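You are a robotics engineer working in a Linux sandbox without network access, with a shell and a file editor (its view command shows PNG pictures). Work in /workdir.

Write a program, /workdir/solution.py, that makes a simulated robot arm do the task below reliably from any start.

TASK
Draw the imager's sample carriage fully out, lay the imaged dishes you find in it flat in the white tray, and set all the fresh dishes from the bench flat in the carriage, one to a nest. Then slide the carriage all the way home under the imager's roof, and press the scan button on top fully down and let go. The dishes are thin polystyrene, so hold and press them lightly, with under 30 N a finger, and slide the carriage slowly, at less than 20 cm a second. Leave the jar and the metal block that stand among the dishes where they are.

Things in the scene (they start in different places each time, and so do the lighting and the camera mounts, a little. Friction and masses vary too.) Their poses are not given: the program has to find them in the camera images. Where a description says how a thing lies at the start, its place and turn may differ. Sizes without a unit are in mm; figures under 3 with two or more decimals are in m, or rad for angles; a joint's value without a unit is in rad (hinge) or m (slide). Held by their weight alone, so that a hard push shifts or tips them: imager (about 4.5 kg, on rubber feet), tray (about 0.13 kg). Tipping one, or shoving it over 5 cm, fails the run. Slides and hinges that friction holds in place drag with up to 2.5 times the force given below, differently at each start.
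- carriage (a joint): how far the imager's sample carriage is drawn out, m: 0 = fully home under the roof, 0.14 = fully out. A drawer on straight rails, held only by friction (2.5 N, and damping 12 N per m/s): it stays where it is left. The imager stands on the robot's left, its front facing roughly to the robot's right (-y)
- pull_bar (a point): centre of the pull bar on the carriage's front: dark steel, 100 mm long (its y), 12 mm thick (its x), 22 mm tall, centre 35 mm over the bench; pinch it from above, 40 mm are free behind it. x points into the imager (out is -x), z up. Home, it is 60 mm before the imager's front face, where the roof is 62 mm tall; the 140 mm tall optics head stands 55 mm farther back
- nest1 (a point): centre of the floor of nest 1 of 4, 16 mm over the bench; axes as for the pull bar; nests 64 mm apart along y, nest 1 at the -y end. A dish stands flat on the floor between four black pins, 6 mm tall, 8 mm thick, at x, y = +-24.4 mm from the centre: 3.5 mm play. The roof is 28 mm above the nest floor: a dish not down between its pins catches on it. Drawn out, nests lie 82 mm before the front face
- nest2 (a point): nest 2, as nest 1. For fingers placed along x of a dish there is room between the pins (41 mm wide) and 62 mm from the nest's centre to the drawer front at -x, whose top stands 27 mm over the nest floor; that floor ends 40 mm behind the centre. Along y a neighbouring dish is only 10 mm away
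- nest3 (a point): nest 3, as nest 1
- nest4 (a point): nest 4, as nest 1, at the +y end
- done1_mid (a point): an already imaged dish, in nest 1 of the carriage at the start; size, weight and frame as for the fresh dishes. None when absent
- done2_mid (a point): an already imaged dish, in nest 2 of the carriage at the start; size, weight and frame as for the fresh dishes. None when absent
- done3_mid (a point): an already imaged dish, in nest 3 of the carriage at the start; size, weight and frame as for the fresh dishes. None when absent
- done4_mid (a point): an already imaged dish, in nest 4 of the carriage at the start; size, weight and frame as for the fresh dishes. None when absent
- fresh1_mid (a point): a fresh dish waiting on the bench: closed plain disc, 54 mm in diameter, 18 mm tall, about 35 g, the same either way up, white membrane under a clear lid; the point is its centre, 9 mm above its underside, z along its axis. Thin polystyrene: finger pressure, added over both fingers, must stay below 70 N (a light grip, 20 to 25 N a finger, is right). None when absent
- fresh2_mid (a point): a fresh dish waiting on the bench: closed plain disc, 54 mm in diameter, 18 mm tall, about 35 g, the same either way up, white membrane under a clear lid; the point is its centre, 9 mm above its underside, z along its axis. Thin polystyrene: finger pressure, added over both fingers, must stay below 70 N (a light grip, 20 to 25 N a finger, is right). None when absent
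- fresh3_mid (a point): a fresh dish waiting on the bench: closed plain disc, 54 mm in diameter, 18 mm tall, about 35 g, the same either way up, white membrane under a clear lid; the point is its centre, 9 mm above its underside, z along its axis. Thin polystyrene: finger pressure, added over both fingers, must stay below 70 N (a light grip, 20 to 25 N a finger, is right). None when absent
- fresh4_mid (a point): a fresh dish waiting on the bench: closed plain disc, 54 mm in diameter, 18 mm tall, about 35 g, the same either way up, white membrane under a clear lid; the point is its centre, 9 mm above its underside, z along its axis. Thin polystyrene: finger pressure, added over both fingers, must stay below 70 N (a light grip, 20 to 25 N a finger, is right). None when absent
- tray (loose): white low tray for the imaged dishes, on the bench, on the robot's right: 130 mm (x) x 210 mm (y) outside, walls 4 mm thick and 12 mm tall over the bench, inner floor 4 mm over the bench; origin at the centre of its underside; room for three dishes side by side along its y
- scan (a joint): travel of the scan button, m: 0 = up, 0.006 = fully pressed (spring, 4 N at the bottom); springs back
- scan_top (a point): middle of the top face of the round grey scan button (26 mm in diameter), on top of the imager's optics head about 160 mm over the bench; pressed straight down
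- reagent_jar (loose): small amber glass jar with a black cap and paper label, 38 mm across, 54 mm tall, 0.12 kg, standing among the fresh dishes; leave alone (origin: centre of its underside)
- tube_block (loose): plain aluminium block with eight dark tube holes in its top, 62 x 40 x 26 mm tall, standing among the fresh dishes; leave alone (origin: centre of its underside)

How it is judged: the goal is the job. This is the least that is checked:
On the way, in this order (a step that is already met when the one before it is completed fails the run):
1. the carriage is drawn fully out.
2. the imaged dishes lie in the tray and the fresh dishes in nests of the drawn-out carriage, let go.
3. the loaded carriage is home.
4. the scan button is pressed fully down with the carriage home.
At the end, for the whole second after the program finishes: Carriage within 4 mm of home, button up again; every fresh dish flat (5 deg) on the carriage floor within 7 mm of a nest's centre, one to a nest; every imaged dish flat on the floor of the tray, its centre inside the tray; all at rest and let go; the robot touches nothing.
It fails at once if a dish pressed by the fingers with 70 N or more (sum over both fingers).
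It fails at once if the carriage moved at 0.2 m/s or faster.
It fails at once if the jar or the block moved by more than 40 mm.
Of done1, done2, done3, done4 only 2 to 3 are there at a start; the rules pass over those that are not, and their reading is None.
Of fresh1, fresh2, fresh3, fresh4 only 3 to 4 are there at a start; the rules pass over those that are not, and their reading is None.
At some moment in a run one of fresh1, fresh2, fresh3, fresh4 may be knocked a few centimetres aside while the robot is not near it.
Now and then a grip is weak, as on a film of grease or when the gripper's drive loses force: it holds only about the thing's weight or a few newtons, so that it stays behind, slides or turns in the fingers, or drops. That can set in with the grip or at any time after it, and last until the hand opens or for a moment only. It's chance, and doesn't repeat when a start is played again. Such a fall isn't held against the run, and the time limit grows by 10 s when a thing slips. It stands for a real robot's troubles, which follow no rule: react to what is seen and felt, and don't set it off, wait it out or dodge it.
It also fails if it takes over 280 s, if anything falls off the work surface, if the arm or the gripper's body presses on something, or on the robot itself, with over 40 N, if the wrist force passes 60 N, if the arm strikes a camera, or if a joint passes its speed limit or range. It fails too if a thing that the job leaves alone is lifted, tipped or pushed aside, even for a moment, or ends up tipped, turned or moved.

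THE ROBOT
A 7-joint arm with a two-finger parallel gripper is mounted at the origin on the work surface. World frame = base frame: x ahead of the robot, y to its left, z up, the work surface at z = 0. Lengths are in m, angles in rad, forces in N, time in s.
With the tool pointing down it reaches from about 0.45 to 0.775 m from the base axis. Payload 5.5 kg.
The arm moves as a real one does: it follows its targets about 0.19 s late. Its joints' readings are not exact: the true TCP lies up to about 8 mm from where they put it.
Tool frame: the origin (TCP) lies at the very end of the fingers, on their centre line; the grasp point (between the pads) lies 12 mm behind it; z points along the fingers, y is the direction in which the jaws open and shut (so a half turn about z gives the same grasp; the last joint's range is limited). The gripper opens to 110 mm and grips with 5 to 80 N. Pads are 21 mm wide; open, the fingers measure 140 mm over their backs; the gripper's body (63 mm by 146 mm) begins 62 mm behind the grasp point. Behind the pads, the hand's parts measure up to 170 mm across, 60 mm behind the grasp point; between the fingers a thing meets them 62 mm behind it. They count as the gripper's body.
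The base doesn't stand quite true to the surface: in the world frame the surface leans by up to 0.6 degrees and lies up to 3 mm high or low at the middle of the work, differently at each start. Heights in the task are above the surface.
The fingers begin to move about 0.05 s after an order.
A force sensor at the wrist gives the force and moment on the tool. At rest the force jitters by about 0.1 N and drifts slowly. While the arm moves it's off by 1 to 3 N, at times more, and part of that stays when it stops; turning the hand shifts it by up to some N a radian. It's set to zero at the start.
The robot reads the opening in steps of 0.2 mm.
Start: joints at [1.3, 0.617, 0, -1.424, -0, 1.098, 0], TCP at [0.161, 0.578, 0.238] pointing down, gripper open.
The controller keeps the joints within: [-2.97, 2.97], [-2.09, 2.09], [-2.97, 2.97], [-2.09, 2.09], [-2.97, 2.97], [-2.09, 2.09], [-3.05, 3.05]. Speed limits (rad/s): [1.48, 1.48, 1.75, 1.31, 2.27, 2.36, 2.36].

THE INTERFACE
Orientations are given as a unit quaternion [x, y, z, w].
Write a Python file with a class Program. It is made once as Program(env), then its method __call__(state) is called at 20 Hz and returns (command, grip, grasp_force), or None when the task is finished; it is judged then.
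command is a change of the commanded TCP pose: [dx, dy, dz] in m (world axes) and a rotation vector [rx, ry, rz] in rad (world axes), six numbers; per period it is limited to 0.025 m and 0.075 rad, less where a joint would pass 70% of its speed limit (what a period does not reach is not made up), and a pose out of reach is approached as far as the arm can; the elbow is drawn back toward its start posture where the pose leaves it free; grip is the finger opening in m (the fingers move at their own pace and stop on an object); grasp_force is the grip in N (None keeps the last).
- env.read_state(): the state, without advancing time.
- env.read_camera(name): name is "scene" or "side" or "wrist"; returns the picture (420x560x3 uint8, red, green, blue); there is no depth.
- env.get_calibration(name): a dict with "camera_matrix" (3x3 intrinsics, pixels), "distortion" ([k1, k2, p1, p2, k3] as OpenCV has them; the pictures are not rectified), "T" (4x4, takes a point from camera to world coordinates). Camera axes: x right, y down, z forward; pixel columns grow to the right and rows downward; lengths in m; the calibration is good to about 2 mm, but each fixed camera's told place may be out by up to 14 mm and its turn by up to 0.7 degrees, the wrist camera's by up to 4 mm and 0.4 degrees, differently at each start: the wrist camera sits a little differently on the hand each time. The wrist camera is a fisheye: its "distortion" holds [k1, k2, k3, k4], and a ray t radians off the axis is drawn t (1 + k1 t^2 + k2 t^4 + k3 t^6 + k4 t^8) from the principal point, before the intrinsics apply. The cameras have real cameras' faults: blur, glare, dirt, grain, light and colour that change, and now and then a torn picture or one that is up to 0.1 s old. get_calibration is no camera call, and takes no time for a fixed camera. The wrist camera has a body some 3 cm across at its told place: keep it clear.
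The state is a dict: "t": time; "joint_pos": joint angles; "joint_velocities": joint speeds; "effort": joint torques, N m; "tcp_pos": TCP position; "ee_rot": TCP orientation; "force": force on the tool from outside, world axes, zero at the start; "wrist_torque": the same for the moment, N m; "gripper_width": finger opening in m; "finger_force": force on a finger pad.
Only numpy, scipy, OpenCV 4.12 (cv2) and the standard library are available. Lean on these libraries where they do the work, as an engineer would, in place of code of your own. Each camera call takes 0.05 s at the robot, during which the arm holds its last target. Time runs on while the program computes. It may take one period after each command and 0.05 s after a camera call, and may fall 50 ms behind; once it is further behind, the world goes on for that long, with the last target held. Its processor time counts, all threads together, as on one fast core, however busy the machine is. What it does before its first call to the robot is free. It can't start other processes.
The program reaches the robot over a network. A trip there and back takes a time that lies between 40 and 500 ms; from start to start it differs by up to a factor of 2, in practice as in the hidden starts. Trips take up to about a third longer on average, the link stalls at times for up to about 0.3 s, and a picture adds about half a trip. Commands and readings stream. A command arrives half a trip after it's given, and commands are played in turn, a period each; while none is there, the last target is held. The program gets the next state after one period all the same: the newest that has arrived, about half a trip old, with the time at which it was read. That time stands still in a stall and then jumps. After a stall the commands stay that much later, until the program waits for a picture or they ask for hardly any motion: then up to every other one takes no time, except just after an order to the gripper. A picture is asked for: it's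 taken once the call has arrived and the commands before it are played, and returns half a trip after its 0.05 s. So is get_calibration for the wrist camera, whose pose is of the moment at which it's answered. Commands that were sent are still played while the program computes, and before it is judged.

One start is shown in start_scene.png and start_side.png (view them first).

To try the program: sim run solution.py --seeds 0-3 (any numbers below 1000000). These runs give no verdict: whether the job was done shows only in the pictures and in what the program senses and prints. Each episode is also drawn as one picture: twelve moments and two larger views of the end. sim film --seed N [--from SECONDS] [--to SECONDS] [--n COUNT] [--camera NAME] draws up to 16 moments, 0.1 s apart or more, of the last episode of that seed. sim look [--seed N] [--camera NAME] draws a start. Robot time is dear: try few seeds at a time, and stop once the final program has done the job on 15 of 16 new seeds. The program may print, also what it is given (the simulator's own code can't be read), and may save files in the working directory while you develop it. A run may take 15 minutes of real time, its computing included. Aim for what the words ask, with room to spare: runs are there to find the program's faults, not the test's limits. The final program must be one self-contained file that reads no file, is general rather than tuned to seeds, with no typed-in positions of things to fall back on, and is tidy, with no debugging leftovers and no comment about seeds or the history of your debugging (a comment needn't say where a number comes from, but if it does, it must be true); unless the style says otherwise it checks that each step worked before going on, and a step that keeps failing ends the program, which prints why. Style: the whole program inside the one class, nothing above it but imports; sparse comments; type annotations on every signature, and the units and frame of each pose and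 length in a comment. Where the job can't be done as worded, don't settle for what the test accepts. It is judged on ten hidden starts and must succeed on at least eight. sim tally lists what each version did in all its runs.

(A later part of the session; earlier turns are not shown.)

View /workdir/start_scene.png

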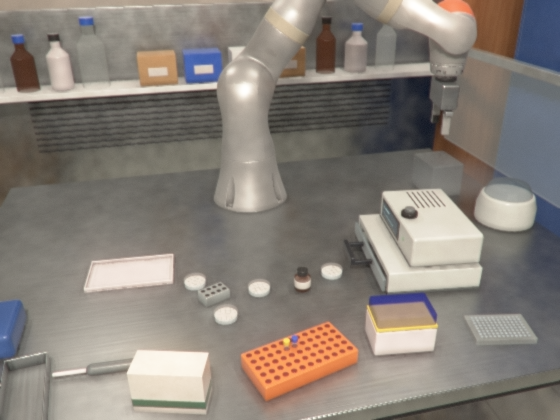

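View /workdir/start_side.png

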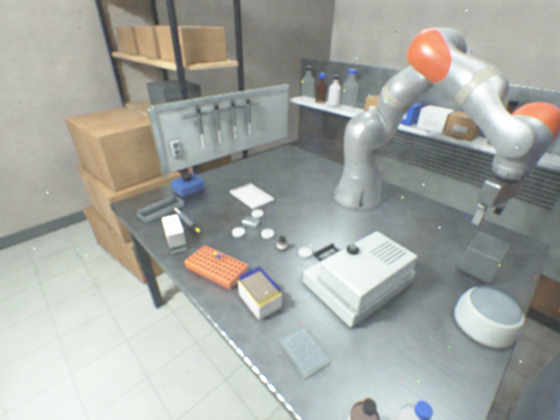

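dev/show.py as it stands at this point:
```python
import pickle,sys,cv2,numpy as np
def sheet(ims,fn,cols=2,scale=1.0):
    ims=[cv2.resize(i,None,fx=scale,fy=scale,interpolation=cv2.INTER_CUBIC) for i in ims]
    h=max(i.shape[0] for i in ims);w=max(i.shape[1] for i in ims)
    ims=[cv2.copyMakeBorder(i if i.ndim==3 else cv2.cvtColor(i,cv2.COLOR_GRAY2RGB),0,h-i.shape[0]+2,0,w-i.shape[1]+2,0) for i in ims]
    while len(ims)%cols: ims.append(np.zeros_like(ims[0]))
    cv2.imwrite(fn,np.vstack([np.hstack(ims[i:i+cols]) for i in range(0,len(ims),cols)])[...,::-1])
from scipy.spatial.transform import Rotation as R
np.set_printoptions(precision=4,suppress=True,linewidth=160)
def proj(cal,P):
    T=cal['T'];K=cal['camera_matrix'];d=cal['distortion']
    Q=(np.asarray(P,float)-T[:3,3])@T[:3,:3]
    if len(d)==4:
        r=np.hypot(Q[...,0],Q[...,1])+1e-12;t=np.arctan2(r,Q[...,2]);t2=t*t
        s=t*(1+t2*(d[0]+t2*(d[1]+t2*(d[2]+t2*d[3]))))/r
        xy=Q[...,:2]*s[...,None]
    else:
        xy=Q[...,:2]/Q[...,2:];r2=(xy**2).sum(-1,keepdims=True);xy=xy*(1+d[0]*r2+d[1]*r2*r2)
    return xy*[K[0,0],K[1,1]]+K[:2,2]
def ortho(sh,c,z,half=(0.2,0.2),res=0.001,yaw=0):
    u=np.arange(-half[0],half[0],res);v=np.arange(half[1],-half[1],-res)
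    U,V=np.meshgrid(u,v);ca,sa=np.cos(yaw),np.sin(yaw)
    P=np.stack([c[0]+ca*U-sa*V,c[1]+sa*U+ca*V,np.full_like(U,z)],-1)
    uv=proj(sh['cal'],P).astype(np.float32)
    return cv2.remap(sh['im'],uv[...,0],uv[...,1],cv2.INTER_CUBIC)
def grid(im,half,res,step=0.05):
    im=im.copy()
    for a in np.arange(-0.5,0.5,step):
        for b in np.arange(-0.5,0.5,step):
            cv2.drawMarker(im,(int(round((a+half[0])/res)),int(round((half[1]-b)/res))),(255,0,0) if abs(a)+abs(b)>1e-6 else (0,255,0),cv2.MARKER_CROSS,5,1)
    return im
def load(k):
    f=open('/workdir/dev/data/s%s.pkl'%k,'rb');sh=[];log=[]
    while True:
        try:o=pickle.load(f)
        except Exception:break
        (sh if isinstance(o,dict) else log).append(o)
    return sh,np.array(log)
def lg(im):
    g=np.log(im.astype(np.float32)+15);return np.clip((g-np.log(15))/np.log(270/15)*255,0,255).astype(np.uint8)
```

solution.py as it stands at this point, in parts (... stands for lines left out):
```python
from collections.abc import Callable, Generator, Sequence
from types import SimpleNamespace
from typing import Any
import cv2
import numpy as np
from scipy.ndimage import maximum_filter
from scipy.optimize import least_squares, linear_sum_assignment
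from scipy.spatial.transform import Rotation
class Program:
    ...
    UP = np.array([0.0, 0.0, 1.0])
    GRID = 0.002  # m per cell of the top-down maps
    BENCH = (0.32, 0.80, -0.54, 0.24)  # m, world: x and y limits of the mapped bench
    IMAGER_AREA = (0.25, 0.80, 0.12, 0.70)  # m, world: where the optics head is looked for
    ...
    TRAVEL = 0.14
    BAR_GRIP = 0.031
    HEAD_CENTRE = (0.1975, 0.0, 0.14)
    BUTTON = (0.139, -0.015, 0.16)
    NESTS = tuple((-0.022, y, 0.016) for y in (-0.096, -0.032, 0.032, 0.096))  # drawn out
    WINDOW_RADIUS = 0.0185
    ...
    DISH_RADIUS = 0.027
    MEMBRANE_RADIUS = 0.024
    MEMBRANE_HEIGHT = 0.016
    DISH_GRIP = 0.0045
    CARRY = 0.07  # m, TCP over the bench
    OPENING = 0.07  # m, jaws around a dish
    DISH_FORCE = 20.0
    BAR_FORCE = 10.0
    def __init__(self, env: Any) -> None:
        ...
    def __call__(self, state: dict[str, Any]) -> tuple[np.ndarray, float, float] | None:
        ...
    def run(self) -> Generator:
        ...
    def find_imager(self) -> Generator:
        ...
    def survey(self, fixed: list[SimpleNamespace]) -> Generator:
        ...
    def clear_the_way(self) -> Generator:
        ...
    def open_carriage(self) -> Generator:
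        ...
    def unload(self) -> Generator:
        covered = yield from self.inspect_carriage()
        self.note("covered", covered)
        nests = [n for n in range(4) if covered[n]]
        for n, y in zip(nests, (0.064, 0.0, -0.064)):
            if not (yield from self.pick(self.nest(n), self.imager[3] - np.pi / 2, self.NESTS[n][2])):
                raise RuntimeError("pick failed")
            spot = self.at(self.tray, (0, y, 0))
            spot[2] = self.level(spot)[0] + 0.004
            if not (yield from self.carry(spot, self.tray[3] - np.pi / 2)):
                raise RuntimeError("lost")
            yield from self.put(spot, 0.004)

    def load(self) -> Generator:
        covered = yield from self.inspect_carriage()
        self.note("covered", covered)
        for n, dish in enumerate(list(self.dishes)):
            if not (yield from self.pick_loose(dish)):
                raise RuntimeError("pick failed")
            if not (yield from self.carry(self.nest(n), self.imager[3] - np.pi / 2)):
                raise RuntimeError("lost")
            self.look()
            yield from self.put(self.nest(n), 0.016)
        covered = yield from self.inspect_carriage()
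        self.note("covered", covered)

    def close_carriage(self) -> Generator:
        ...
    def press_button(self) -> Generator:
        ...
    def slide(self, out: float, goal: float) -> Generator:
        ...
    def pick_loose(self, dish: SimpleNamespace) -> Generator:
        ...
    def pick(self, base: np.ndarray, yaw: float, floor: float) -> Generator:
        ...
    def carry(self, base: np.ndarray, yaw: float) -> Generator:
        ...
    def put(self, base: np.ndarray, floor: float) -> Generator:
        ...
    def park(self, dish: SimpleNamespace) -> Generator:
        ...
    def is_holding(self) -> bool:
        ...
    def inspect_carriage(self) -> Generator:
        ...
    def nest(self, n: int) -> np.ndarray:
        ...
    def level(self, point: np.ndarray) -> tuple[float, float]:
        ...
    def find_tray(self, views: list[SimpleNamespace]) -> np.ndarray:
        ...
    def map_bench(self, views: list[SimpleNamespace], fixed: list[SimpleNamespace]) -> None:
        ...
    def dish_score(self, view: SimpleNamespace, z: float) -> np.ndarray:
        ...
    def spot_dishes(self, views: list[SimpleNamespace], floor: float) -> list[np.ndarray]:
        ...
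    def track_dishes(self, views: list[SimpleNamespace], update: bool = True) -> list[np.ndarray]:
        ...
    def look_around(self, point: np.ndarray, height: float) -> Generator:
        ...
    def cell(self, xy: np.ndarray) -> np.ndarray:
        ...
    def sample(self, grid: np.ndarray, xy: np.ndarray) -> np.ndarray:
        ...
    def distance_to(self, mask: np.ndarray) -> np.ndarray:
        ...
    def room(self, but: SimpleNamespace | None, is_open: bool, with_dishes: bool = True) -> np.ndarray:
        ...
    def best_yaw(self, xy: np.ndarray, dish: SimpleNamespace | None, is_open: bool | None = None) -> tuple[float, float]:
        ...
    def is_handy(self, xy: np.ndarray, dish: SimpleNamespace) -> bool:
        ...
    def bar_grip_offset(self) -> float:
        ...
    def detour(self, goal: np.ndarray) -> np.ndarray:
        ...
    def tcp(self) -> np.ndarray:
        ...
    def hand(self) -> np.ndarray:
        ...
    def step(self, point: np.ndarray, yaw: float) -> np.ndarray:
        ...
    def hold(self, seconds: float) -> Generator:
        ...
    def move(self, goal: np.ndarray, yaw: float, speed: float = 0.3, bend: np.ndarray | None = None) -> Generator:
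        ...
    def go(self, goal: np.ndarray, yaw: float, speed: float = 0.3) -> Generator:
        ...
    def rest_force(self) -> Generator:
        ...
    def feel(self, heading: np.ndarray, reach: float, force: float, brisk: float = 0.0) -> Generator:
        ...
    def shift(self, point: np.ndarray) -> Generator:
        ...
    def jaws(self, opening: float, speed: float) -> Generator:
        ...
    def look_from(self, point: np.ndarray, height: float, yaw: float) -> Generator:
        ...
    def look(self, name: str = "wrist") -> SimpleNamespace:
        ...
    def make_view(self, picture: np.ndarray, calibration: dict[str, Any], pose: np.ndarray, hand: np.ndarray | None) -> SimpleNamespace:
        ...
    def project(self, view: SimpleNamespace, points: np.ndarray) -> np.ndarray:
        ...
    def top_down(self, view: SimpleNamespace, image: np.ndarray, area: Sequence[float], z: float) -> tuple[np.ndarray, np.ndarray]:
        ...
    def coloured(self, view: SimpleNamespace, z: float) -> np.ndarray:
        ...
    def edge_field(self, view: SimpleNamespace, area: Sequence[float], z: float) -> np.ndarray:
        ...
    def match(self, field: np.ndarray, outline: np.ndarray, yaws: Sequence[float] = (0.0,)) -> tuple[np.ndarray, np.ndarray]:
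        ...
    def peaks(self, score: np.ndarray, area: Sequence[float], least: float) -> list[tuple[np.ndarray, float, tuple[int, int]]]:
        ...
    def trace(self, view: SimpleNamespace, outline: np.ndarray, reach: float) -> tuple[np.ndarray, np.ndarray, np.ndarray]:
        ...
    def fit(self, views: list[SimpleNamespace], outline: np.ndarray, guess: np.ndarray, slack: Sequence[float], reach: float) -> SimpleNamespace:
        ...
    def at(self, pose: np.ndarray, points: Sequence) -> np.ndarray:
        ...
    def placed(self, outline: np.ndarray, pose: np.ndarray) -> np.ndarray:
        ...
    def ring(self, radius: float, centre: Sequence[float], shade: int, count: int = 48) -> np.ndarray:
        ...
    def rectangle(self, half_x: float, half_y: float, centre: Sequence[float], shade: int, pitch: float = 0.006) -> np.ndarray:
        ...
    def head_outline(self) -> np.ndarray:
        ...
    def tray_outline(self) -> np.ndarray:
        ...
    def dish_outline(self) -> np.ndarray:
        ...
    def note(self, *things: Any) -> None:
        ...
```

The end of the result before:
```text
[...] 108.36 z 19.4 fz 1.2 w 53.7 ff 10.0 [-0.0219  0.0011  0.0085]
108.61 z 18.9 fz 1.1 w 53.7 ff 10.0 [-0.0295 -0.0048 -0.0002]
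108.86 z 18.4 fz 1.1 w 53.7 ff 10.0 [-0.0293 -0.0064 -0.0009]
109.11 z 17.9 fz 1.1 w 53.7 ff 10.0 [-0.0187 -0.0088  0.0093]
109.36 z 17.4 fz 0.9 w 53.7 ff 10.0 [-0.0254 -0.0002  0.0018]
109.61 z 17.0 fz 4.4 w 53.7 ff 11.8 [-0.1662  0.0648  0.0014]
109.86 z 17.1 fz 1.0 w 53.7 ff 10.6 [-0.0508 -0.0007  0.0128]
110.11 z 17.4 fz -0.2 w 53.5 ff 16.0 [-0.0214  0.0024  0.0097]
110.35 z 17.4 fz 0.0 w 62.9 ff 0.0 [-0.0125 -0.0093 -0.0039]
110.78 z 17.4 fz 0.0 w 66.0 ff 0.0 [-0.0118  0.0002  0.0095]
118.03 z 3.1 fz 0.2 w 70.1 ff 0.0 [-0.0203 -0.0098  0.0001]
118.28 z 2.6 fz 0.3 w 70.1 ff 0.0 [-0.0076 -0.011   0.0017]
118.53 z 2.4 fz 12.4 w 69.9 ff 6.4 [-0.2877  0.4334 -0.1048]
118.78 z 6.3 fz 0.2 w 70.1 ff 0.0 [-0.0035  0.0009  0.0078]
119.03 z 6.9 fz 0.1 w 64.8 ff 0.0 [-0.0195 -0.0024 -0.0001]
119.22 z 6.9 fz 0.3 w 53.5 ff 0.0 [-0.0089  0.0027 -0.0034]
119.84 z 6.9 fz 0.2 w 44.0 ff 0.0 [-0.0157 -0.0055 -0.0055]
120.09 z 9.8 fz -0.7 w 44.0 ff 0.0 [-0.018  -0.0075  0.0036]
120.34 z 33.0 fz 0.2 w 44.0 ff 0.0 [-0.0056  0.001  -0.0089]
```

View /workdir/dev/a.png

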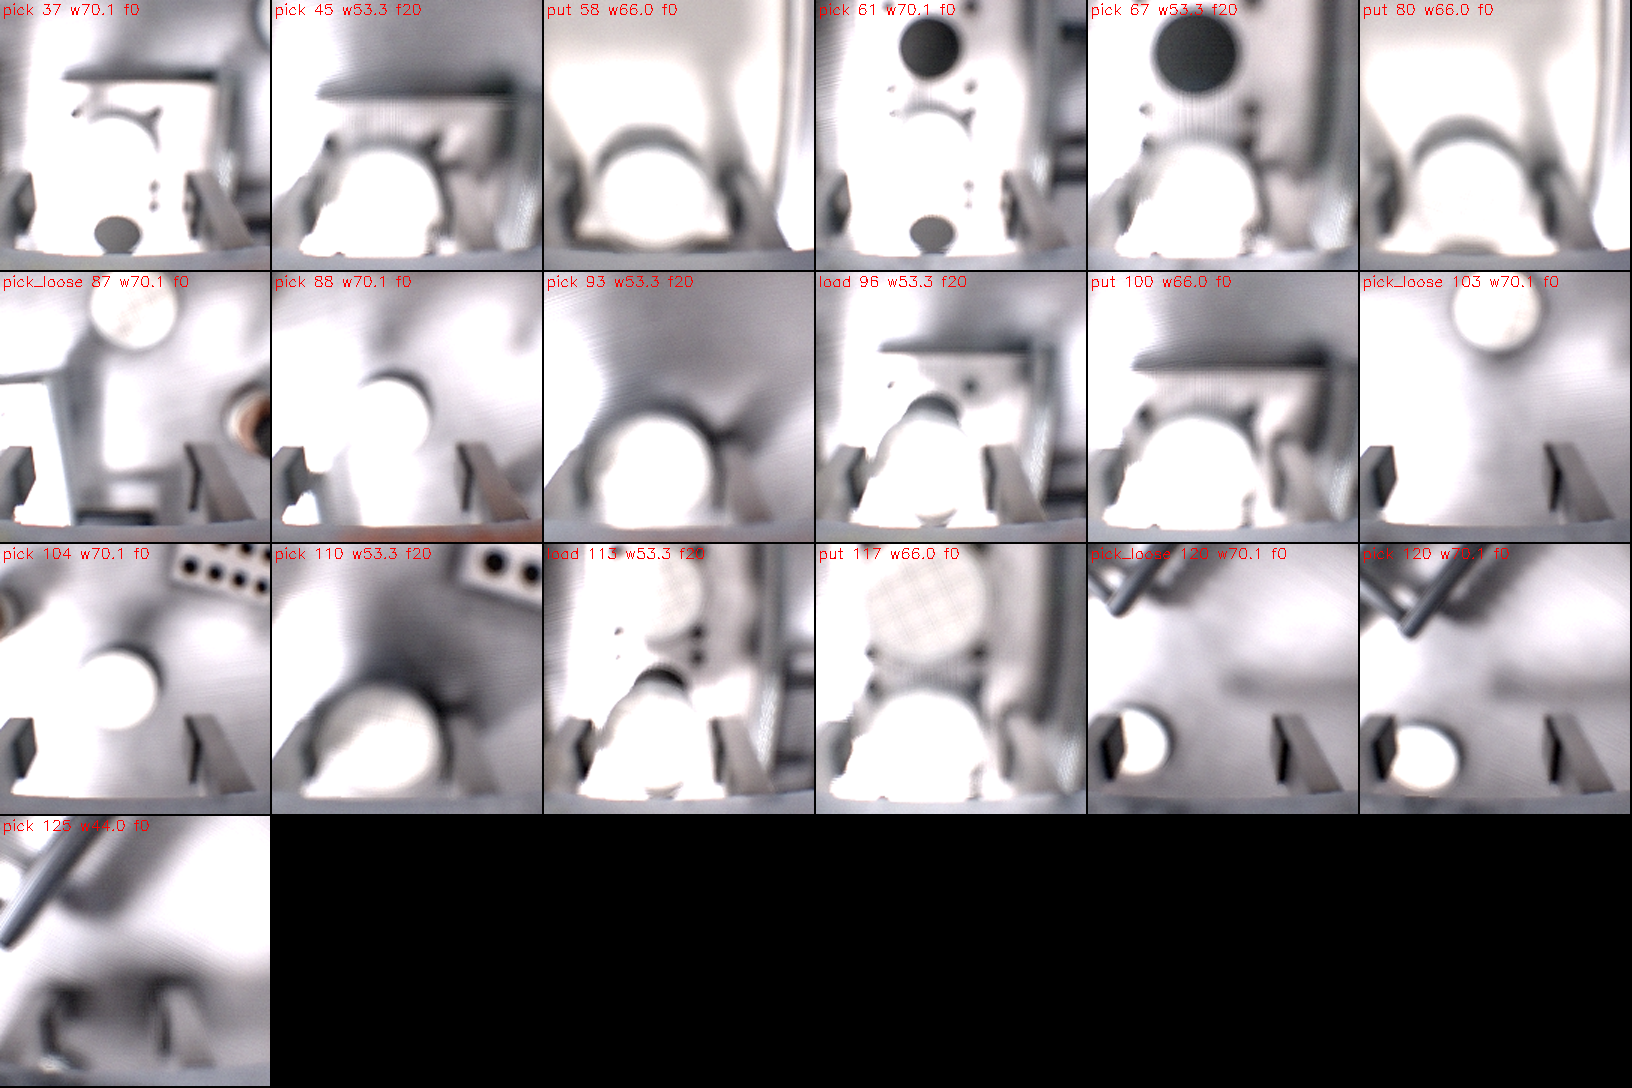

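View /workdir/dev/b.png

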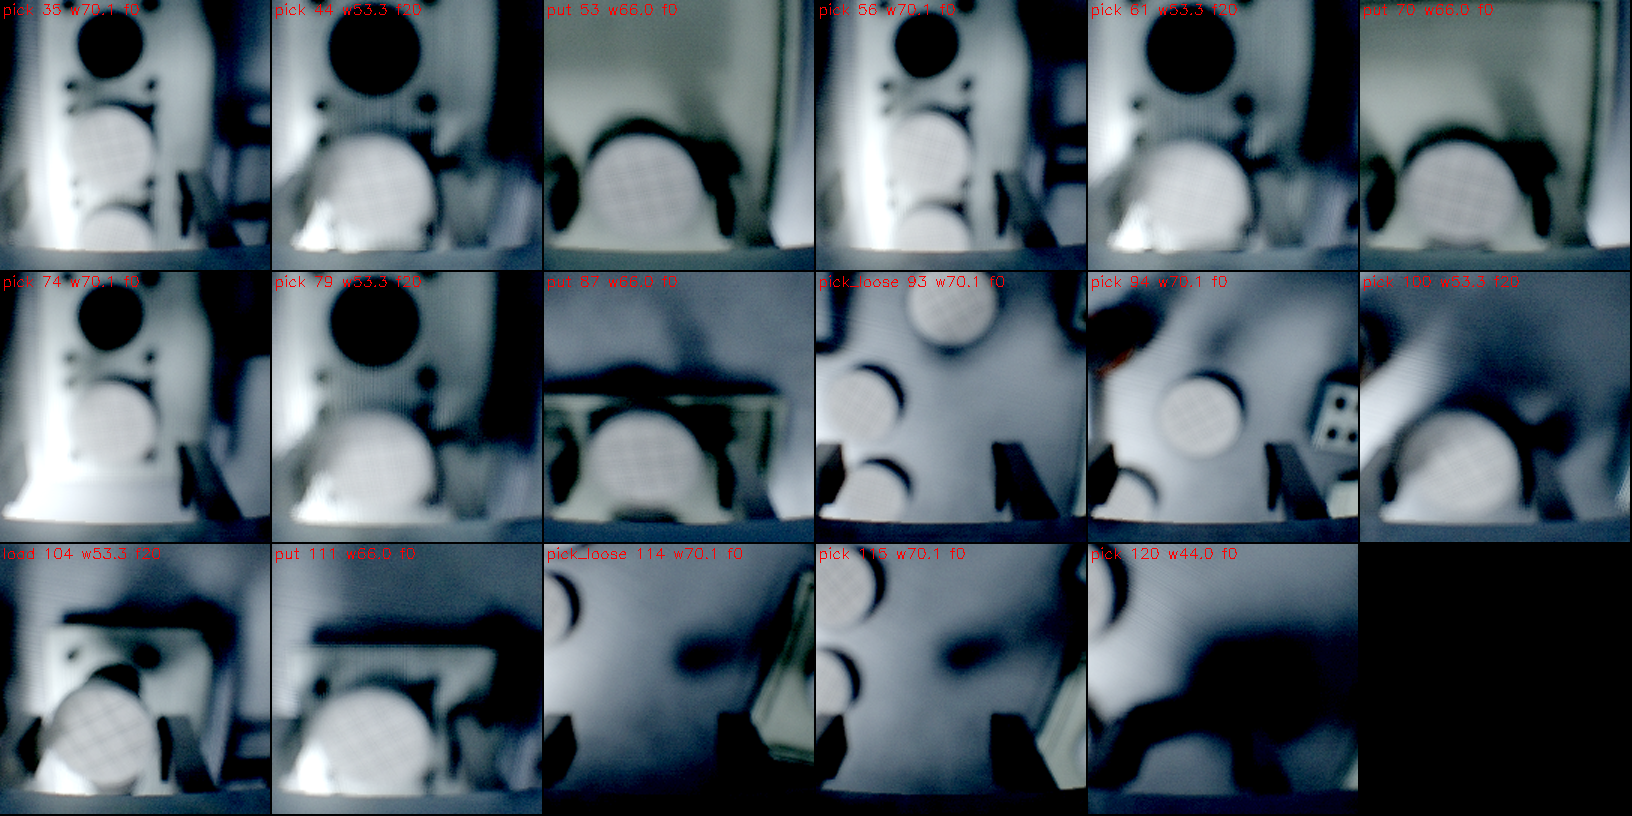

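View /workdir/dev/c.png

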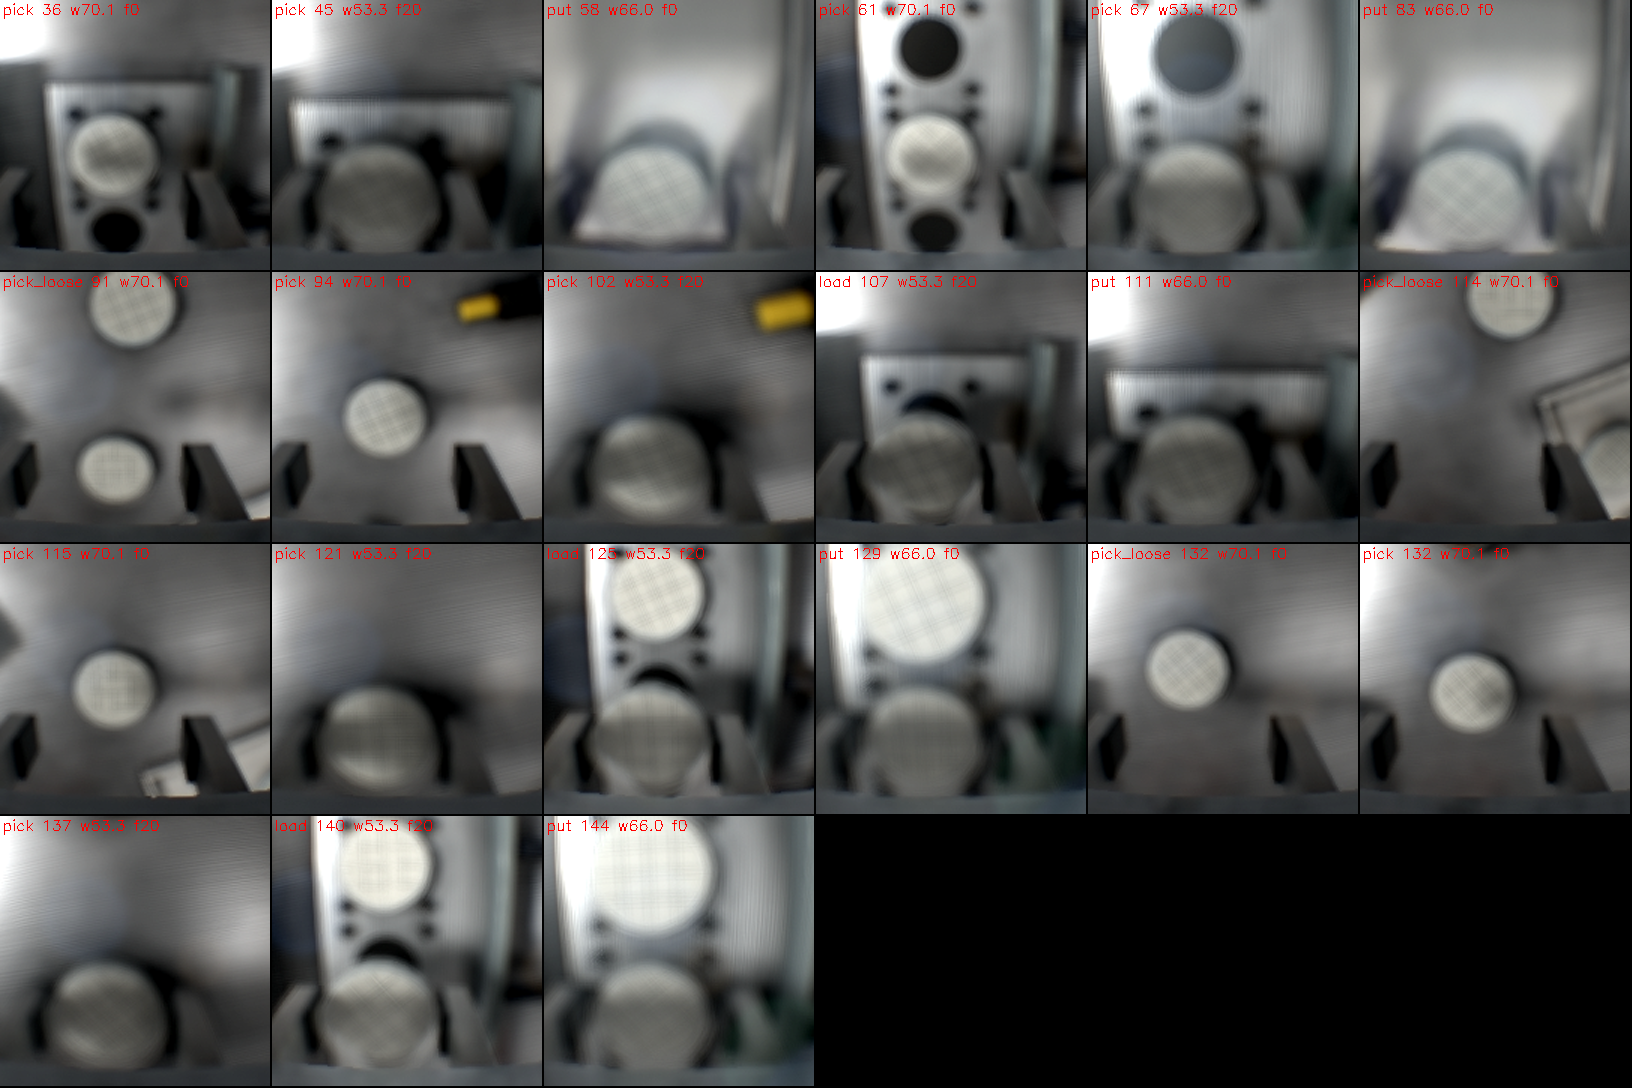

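```bash
cd /workdir; cat > dev/off.py <<'EOF'
import sys;sys.path.insert(0,'/workdir/dev');sys.path.insert(0,'/workdir')
from show import *
from solution import Program
from types import SimpleNamespace
np.set_printoptions(legacy='1.25')
P=Program(None)
def mk(s):
    P.state=s['s']; return P.make_view(s['im'],s['cal'],s['cal']['T'],s['hand'])
def over(s,pose,outline,z,h,r):
    im=lg(ortho(s,pose[:2],z,h,r,pose[3]))
    pts=P.placed(outline,pose);C=s['cal']['T'][:3,3]
    q=C+(pts[:,:3]-C)*((z-C[2])/(pts[:,2]-C[2]))[:,None]
    l=R.from_euler('z',-pose[3]).apply(q-pose[:3])
    for a in l: cv2.circle(im,(int(round((a[0]+h[0])/r)),int(round((h[1]-a[1])/r))),1,(255,0,0),-1)
    return im
EOF
cat > dev/t6.py <<'EOF'
from off import *
tr={0:[ 0.4602,-0.3509,0.0077,0.0754],1:[ 0.4878,-0.3057,0.0066,0.2783],2:[ 0.4077,-0.3465,0.0003,0.1504]}
ims=[]
for k in tr:
    sh,L=load(k); sv=[s for s in sh if s['who'][:1]==['survey']]
    for s in sv[-2:]:
        ims.append(over(s,np.array(tr[k]),P.tray_outline(),tr[k][2]+0.012,(0.09,0.13),0.0005))
    ins=[s for s in sh if s['who'][:1]==['inspect_carriage']]
    for s in ins:
        v=mk(s);pose=s['imager'];out=[]
        sc=P.match(P.edge_field(v,P.BENCH,pose[2]+0.016),P.ring(0.0185,(0,0,0),-1))[0]
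        sc=cv2.dilate(sc,np.ones((5,5)))
        print(k,round(s['s']['t']),P.sample(sc,P.at(pose,P.NESTS)))
sheet(ims[::2]+ims[1::2],'dev/a.png',3)
EOF
python3 dev/t6.py
```

View /workdir/dev/a.png

```text
0 35 [-0.0316  0.9819 -0.006   0.0055]
0 36 [-0.0004  0.9848 -0.0699  0.5866]
0 84 [0.9876 0.9823 0.899  0.0796]
0 85 [0.9747 0.984  0.9839 0.5882]
1 33 [ 0.9347 -0.168  -0.0772  0.048 ]
1 34 [ 0.9847 -0.1338  0.2282 -0.0823]
1 90 [0.9523 0.9784 0.9638 0.2096]
1 92 [0.9826 0.9767 0.9677 0.9761]
2 33 [-0.0202  0.9824  0.15    0.2236]
2 34 [-0.2741  0.9739 -0.0682  0.3674]
2 87 [0.9815 0.9831 0.9641 0.211 ]
2 88 [0.9683 0.976  0.9651 0.3626]
2 145 [-0.0153 -0.0267  0.1168  0.2159]
2 147 [-0.3312 -0.1801 -0.0353  0.3652]
```

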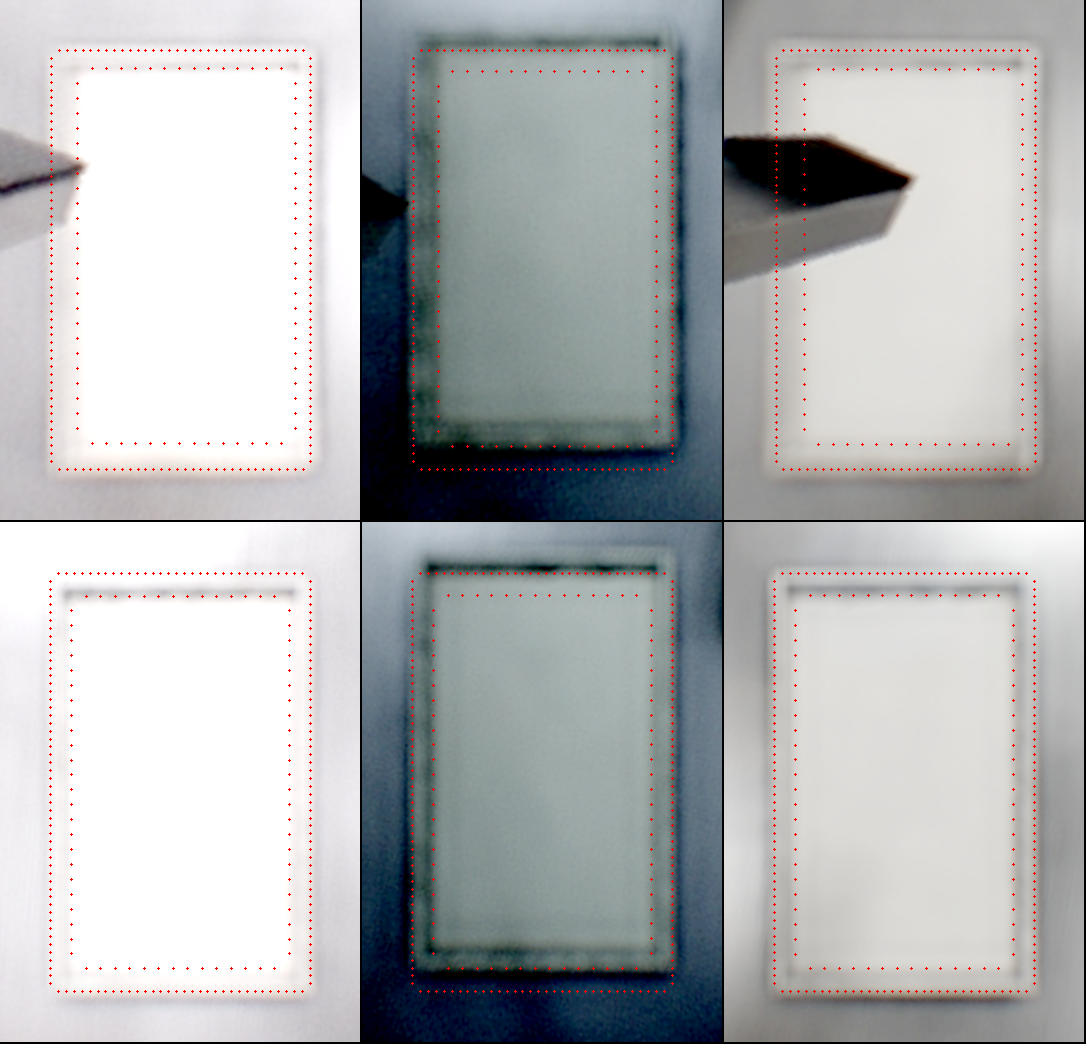

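```bash
cd /workdir; cat > dev/t7.py <<'EOF'
from off import *
tr={0:[ 0.4602,-0.3509,0.0035,0.0754],1:[ 0.4848,-0.2952,0.0026,0.2783],2:[ 0.4077,-0.3465,-0.0004,0.1504]}
for k in tr:
    sh,L=load(k); s=[s for s in sh if s['who'][:1]==['survey']][-1]; p=np.array(tr[k])
    im=ortho(s,p[:2],p[2]+0.008,(0.09,0.13),0.001,p[3]).mean(2)
    px=im[60:200].mean(0);py=im[:,50:130].mean(1)
    print(k,'cam',R.from_euler('z',-p[3]).apply(s['cal']['T'][:3,3]-p[:3]))
    print(' x-',(px[90-np.arange(48,76)]).astype(int));print(' x+',(px[90+np.arange(48,76)]).astype(int))
    print(' y+',(py[130-np.arange(88,116)]).astype(int));print(' y-',(py[130+np.arange(88,116)]).astype(int))
print('   ',np.arange(48,76));print('   ',np.arange(88,116))
o=P.head_outline()
for k in tr:
    sh,L=load(k)
    for s in [s for s in sh if s['who'][:1]==['find_imager']][1:]:
        g=[x for x in sh if x['who'][:1]==['survey']][0]['imager']
        f=P.fit([mk(s)],o,g,(0.01,0.01,0.01,0.03),0.008)
        grp={}
        for i,r in enumerate(o):
            if f.weight[i]>0:
                key=('head',r[3],r[4]) if r[5]>0 else ('collar',round(r[3]*.7),round(r[4]*.7)) if r[2]>0.142 else ('vent',r[3],r[4],(round((r[0]-0.1775)/0.014)//3) if r[3] else 0)
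                grp.setdefault(key,[]).append(-f.miss[i]*1e3)
        print(k,f.pose,round(f.grow*1e3,2),' '.join('%s%s:%.1f'%(a[0][0],[int(x) for x in a[1:]],np.median(b)) for a,b in sorted(grp.items())))
sh,L=load(2)
for r in L[(L[:,0]>162)&(L[:,0]<169)][::4]: print('%.2f z %.1f fz %.1f'%(r[0],r[3]*1e3,r[9]),end=' | ')
print()
for k in tr:
  sh,L=load(k)
  m=(L[:,13]<0.02)&(L[:,0]<35)
  for r in L[m][::6]: print('%.2f y %.1f z %.1f w %.1f'%(r[0],r[2]*1e3,r[3]*1e3,r[13]*1e3),r[7:10].round(1))
EOF
python3 dev/t7.py
```

```text
0 cam [-0.0001  0.0009  0.2844]
 x- [255 255 255 255 255 255 255 254 254 246 233 222 224 228 226 229 234 235 227 217 210 201 194 197 204 210 214 215]
 x+ [255 255 255 255 255 254 254 253 251 244 233 229 226 226 230 233 230 220 207 197 185 168 159 158 164 171 176 179]
 y+ [255 255 254 254 249 231 208 184 162 144 137 149 177 202 220 235 245 247 246 248 248 246 245 245 247 249 250 251]
 y- [255 255 255 255 255 255 255 255 254 254 253 249 246 246 246 244 242 238 229 217 199 181 163 146 136 136 143 153]
1 cam [-0.0006 -0.0069  0.2853]
 x- [63 63 62 61 58 54 50 44 37 30 25 23 25 29 32 34 36 35 30 25 22 19 16 17 21 25 27 29]
 x+ [86 86 87 87 85 81 78 73 67 60 56 55 56 57 58 58 58 53 45 38 31 25 20 23 28 33 36 38]
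 y+ [93 93 93 89 84 76 67 57 45 33 21 11 11 20 33 44 51 56 63 66 69 73 74 73 73 76 79 83]
 y- [55 55 54 52 49 45 41 36 30 26 24 24 26 29 29 29 28 25 20 13  6  1  0  0  1  2  4  5]
2 cam [-0.0012  0.0027  0.2883]
 x- [156 156 157 157 156 154 150 145 138 129 121 117 119 120 119 119 121 119 111 102  95  92  88  91  99 107 113 116]
 x+ [164 164 163 159 154 147 136 124 110  99  95  96 101 107 113 117 113 105  99  92  80  71  70  75  79  82  85  86]
 y+ [170 168 163 156 146 134 121 107  94  83  77  79  92 108 118 127 136 139 136 135 134 130 126 125 128 133 137 141]
 y- [150 151 151 149 146 142 137 130 123 118 115 115 116 116 115 114 109 100  87  73  57  41  28  25  29  35  40  44]
    [48 49 50 51 52 53 54 55 56 57 58 59 60 61 62 63 64 65 66 67 68 69 70 71 72 73 74 75]
    [ 88  89  90  91  92  93  94  95  96  97  98  99 100 101 102 103 104 105 106 107 108 109 110 111 112 113 114 115]
0 [0.5229 0.2355 0.0063 1.3744] 0.09 c[-1, 0]:0.9 c[0, -1]:3.3 c[0, 0]:-1.0 c[0, 1]:-2.4 c[1, 0]:-0.5 h[-1, 0]:-0.4 h[0, -1]:-0.7 h[1, 0]:0.1 v[-1, 0, 0]:0.4 v[-1, 0, 1]:-0.4 v[1, 0, 0]:-0.2 v[1, 0, 1]:0.0
0 [0.5229 0.2417 0.0058 1.3764] 0.2 c[-1, 0]:1.4 c[0, -1]:2.3 c[0, 0]:0.7 c[0, 1]:-1.1 c[1, 0]:-1.3 h[-1, 0]:-0.2 h[0, -1]:-0.9 h[1, 0]:0.6 v[-1, 0, 0]:-0.1 v[-1, 0, 1]:-0.9 v[1, 0, 0]:-0.2 v[1, 0, 1]:0.0
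1 [0.4987 0.1675 0.0011 1.7435] -0.57 c[-1, 0]:0.8 c[0, 0]:-0.1 c[0, 1]:-2.4 c[1, 0]:1.0 h[-1, 0]:-0.5 h[0, -1]:-0.3 h[0, 1]:-3.5 h[1, 0]:0.1 v[-1, 0, 0]:0.2 v[-1, 0, 1]:-0.2 v[1, 0, 0]:-0.3 v[1, 0, 1]:0.3
1 [0.5078 0.1742 0.0004 1.747 ] -0.71 c[-1, 0]:1.7 c[0, 0]:1.0 c[0, 1]:-0.4 c[1, 0]:0.6 h[-1, 0]:-0.4 h[0, -1]:-3.4 h[0, 1]:-0.1 h[1, 0]:0.1 v[-1, 0, 0]:0.3 v[-1, 0, 1]:-0.3 v[1, 0, 0]:-0.7 v[1, 0, 1]:0.1
2 [0.4242 0.2365 0.0054 1.3985] -0.54 c[-1, 0]:1.2 c[0, -1]:2.8 c[0, 0]:0.2 c[0, 1]:-2.8 c[1, 0]:-0.4 h[-1, 0]:-1.1 h[0, -1]:0.1 h[0, 1]:0.5 h[1, 0]:0.1 v[-1, 0, 0]:-0.1 v[-1, 0, 1]:0.2 v[1, 0, 0]:-0.1 v[1, 0, 1]:-0.1
2 [0.4225 0.2441 0.0035 1.3954] -0.4 c[-1, 0]:1.4 c[0, -1]:2.3 c[0, 0]:1.7 c[0, 1]:-0.5 c[1, 0]:0.4 h[-1, 0]:-1.0 h[0, -1]:0.1 h[0, 1]:3.4 h[1, 0]:-0.2 v[-1, 0, 0]:0.2 v[-1, 0, 1]:-0.1 v[1, 0, 0]:-0.4 v[1, 0, 1]:0.1
162.05 z 176.1 fz -0.8 | 162.24 z 170.1 fz -0.4 | 162.44 z 169.2 fz -0.1 | 162.64 z 169.1 fz -0.1 | 162.82 z 168.9 fz -0.0 | 163.04 z 168.5 fz -0.0 | 163.24 z 168.1 fz -0.0 | 163.44 z 167.7 fz -0.0 | 163.64 z 167.3 fz 0.1 | 163.84 z 166.9 fz -0.0 | 164.04 z 166.5 fz 0.1 | 164.24 z 166.0 fz 0.8 | 164.44 z 165.7 fz 1.2 | 164.64 z 165.3 fz 1.4 | 164.85 z 164.9 fz 1.5 | 165.05 z 164.5 fz 1.8 | 165.24 z 164.1 fz 2.0 | 165.44 z 163.8 fz 2.4 | 165.64 z 163.4 fz 2.1 | 165.84 z 163.0 fz 2.4 | 166.04 z 162.7 fz 2.7 | 166.25 z 162.3 fz 2.9 | 166.44 z 161.9 fz 3.0 | 166.64 z 161.6 fz 3.1 | 166.84 z 161.3 fz 3.3 | 167.05 z 160.9 fz 3.2 | 167.24 z 160.6 fz 3.4 | 167.45 z 160.2 fz 3.6 | 167.64 z 159.9 fz 5.0 | 167.85 z 159.7 fz 10.4 | 168.04 z 161.4 fz 3.2 | 168.25 z 163.5 fz 2.3 | 168.44 z 163.9 fz 1.7 | 168.64 z 169.7 fz -0.9 | 168.84 z 185.2 fz -0.1 | 
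24.32 y 236.7 z 35.7 w 18.1 [ 0.8 -1.1  0.1]
24.62 y 235.8 z 35.6 w 12.0 [ -1.6 -12.3   5.3]
24.93 y 235.8 z 35.6 w 12.0 [ -1.8 -12.1   5.3]
25.23 y 234.4 z 35.7 w 12.0 [ 3.3  3.6 -6.2]
25.52 y 223.2 z 35.7 w 12.0 [  3.1   3.7 -11.2]
25.82 y 208.7 z 35.5 w 12.0 [ 1.3  3.9 -9.2]
26.12 y 194.0 z 35.3 w 12.0 [-0.5  4.3 -3.9]
26.43 y 179.4 z 35.1 w 12.0 [-2.1  4.4 -0.5]
26.73 y 164.7 z 35.0 w 12.0 [-2.5  4.5 -0.4]
26.92 y 155.2 z 34.9 w 12.0 [-1.9  4.9 -2. ]
27.32 y 135.2 z 34.9 w 12.0 [-0.4  4.8 -5.1]
27.62 y 120.7 z 34.8 w 12.0 [-0.5  4.  -5.7]
27.93 y 111.8 z 34.7 w 12.0 [-0.1  3.5 -4. ]
28.23 y 109.0 z 34.6 w 12.0 [-0.2  3.7 -2. ]
28.42 y 108.8 z 34.6 w 12.0 [-0.5  3.9 -1.6]
28.82 y 107.6 z 34.6 w 12.0 [-0.3  3.9 -2. ]
29.12 y 106.9 z 34.6 w 12.0 [ 0.   3.8 -1.9]
29.43 y 105.9 z 34.6 w 12.0 [-0.2  3.8 -2.2]
29.73 y 104.8 z 34.6 w 12.0 [-0.1  3.9 -2.4]
30.02 y 103.7 z 34.6 w 12.0 [-0.2  4.  -2.3]
30.15 y 103.3 z 34.6 w 12.0 [-0.3  3.7 -2.4]
30.62 y 101.9 z 34.6 w 12.0 [-0.2  3.7 -2.7]
30.93 y 100.6 z 34.6 w 12.0 [-0.3  3.7 -2.5]
31.23 y 99.4 z 34.6 w 12.0 [-0.1  3.8 -2.9]
31.52 y 98.1 z 34.6 w 12.0 [-0.3  3.8 -3.2]
31.82 y 97.5 z 34.6 w 12.0 [ 1.2 13.9 -5.6]
32.12 y 97.7 z 34.6 w 12.0 [-0.9  3.  -2.4]
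22.41 y 164.3 z 32.1 w 18.1 [-0.7  0.1  0.1]
22.71 y 163.0 z 32.1 w 12.7 [  3.5 -19.3   2.8]
23.00 y 162.9 z 32.1 w 12.5 [  3.3 -19.3   2.9]
23.31 y 160.1 z 32.1 w 12.0 [-1.3  6.5 -3.4]
23.61 y 147.3 z 32.1 w 12.0 [-2.3  6.2 -2. ]
23.91 y 132.6 z 32.0 w 12.0 [-3.4  6.2  0.2]
24.20 y 118.3 z 32.0 w 12.0 [-3.5  6.   0.9]
24.51 y 103.1 z 32.0 w 12.0 [-2.8  6.1 -0.4]
24.81 y 88.3 z 31.9 w 12.0 [-3.   6.2 -0.5]
25.11 y 73.5 z 31.9 w 12.0 [-3.6  6.   0.5]
25.41 y 58.7 z 31.9 w 12.0 [-3.9  5.8  0.2]
25.70 y 45.1 z 31.9 w 12.0 [-3.3  5.4 -0.2]
26.01 y 37.6 z 31.9 w 12.0 [-3.2  5.5 -0.2]
26.31 y 35.8 z 31.9 w 12.0 [-3.1  5.5 -0.4]
26.61 y 34.7 z 31.9 w 12.0 [-3.2  5.5 -0.4]
26.90 y 33.6 z 31.9 w 12.0 [-3.2  5.6  0.2]
27.20 y 32.4 z 31.9 w 12.0 [-3.2  5.4 -0. ]
27.50 y 31.3 z 31.9 w 12.0 [-3.5  5.5  0. ]
27.81 y 30.2 z 31.9 w 12.0 [-3.4  5.6  0.2]
28.11 y 29.0 z 31.9 w 12.0 [-3.2  5.5  0.2]
28.41 y 27.9 z 31.9 w 12.0 [-3.2  5.3  0. ]
28.71 y 26.8 z 31.9 w 12.0 [-3.4  5.4 -0.1]
29.01 y 25.7 z 31.9 w 12.0 [-3.3  5.7  0.2]
29.31 y 24.6 z 31.9 w 12.0 [-3.6  5.5  0.4]
29.61 y 23.5 z 31.9 w 12.0 [-3.4  5.5  0.5]
29.91 y 23.4 z 31.9 w 12.0 [-3.5  8.   0.1]
30.21 y 23.5 z 31.9 w 12.4 [-1.2  0.5 -0.6]
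23.15 y 238.5 z 34.5 w 19.9 [-0.4 -0.5  0.1]
23.46 y 237.9 z 34.4 w 12.0 [-0.9 -8.2  3.7]
23.76 y 237.9 z 34.4 w 12.0 [-1.  -8.1  3.7]
24.05 y 236.4 z 34.5 w 12.0 [ 1.   3.3 -5. ]
24.35 y 225.6 z 34.4 w 12.0 [ 0.5  3.2 -7.3]
24.65 y 211.4 z 34.3 w 12.0 [ 0.8  3.2 -6.1]
24.95 y 196.7 z 34.1 w 12.0 [ 0.9  4.  -5. ]
25.25 y 182.0 z 33.9 w 12.0 [ 0.7  3.4 -5. ]
25.55 y 167.2 z 33.8 w 12.0 [ 0.4  3.4 -4.4]
25.86 y 152.0 z 33.6 w 12.0 [ 1.   3.2 -5.1]
26.16 y 137.2 z 33.5 w 12.0 [ 0.9  3.3 -5.5]
26.45 y 122.9 z 33.4 w 12.0 [ 1.1  3.  -4.9]
26.75 y 113.3 z 33.3 w 12.0 [ 1.6  2.5 -2.9]
27.06 y 110.0 z 33.2 w 12.0 [ 1.5  2.7 -1.3]
27.35 y 108.9 z 33.2 w 12.0 [ 1.5  2.8 -1.6]
27.65 y 107.6 z 33.2 w 12.0 [ 1.   2.8 -1.4]
27.96 y 106.2 z 33.2 w 12.0 [ 1.1  2.9 -1.9]
28.26 y 104.9 z 33.2 w 12.0 [ 1.   2.8 -1.9]
28.55 y 103.7 z 33.1 w 12.0 [ 0.9  2.8 -2.1]
28.86 y 102.6 z 33.1 w 12.0 [ 1.   2.9 -2.3]
29.16 y 101.4 z 33.1 w 12.0 [ 1.   2.8 -2.6]
29.45 y 100.3 z 33.1 w 12.0 [ 0.7  2.9 -2.6]
29.75 y 99.2 z 33.1 w 12.0 [ 0.5  2.9 -2.8]
30.05 y 98.8 z 33.2 w 12.0 [ 0.7 16.9 -5.5]
30.36 y 99.1 z 33.1 w 12.0 [ 0.8  2.8 -2.9]
```

```bash
cd /workdir; cat > dev/t8.py <<'EOF'
from off import *
import glob
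rows=[]
for k in (0,1,2):
    sh,L=load(k)
    for i,s in enumerate(sh): rows.append((k,i,s['im']))
for f in glob.glob('dev/data/e*.pkl'):
    for i,s in enumerate(pickle.load(open(f,'rb'))[0]): rows.append((f,i,s['im']))
out=[]
for k,i,im in rows:
    g=cv2.blur(im.mean(2),(5,1)); d=np.abs(np.diff(g,axis=0)).mean(1)
    from scipy.ndimage import median_filter
    r=d/(median_filter(d,7)+0.3); out.append((r.max(),int(r.argmax()),k,i,im))
out.sort(key=lambda a:-a[0]); print(len(out),[(round(o[0],2),*o[1:4]) for o in out[:14]])
sheet([lg(o[4]) for o in out[:4]],'dev/a.png',2)
ims=[]
for k in (0,1,2):
    sh,L=load(k); sv=[s for s in sh if s['who'][:1]==['survey']]
    m=sum(P.coloured(mk(s),0.028) for s in sv)>1
    for z in (0.028,0.07):
        o=lg(P.top_down(mk(sv[1]),sv[1]['im'],P.BENCH,z)[0]); c=cv2.findContours(m.astype(np.uint8),0,1)[0]; cv2.drawContours(o,c,-1,(0,255,0),1); ims.append(o[::-1])
sheet(ims,'dev/b.png',6,1.2)
EOF
python3 dev/t8.py; sim tally
```

View /workdir/dev/a.png

View /workdir/dev/b.png

```text
186 [(2.94, 296, 1, 13), (2.83, 296, 1, 11), (2.76, 178, 'dev/data/e1_0.pkl', 8), (2.67, 178, 'dev/data/e1_0.pkl', 12), (2.66, 178, 'dev/data/e1_0.pkl', 6), (2.54, 243, 'dev/data/e1_0.pkl', 9), (2.5, 179, 'dev/data/e3_0.pkl', 10), (2.44, 300, 'dev/data/e2_4.pkl', 7), (2.43, 296, 1, 27), (2.42, 237, 'dev/data/e2_4.pkl', 2), (2.4, 298, 0, 21), (2.38, 296, 1, 22), (2.35, 296, 1, 16), (2.35, 243, 0, 8)]
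version 1, dev/explore1.py: 1 runs, on seeds 0; peak wrist force 1 N, highest fall 0 mm, largest shift of a thing to be left alone 0 mm
version 2, dev/explore3.py: 1 runs, on seeds 0; peak wrist force 19 N, highest fall 0 mm, largest shift of a thing to be left alone 0 mm
version 3, dev/explore2.py: 6 runs, on seeds 1-6; peak wrist force 3 N, highest fall 0 mm, largest shift of a thing to be left alone 0 mm
version 4, dev/prog.py: 1 runs, on seeds 2; peak wrist force 64 N, highest fall 0 mm, largest shift of a thing to be left alone 0 mm
version 5, dev/prog.py: 1 runs, on seeds 2; peak wrist force 53 N, highest fall 0 mm, largest shift of a thing to be left alone 0 mm
version 6, dev/prog.py: 3 runs, on seeds 0-2; peak wrist force 20 N, highest fall 0 mm, largest shift of a thing to be left alone 0 mm
The program as it stands hasn't run.
```

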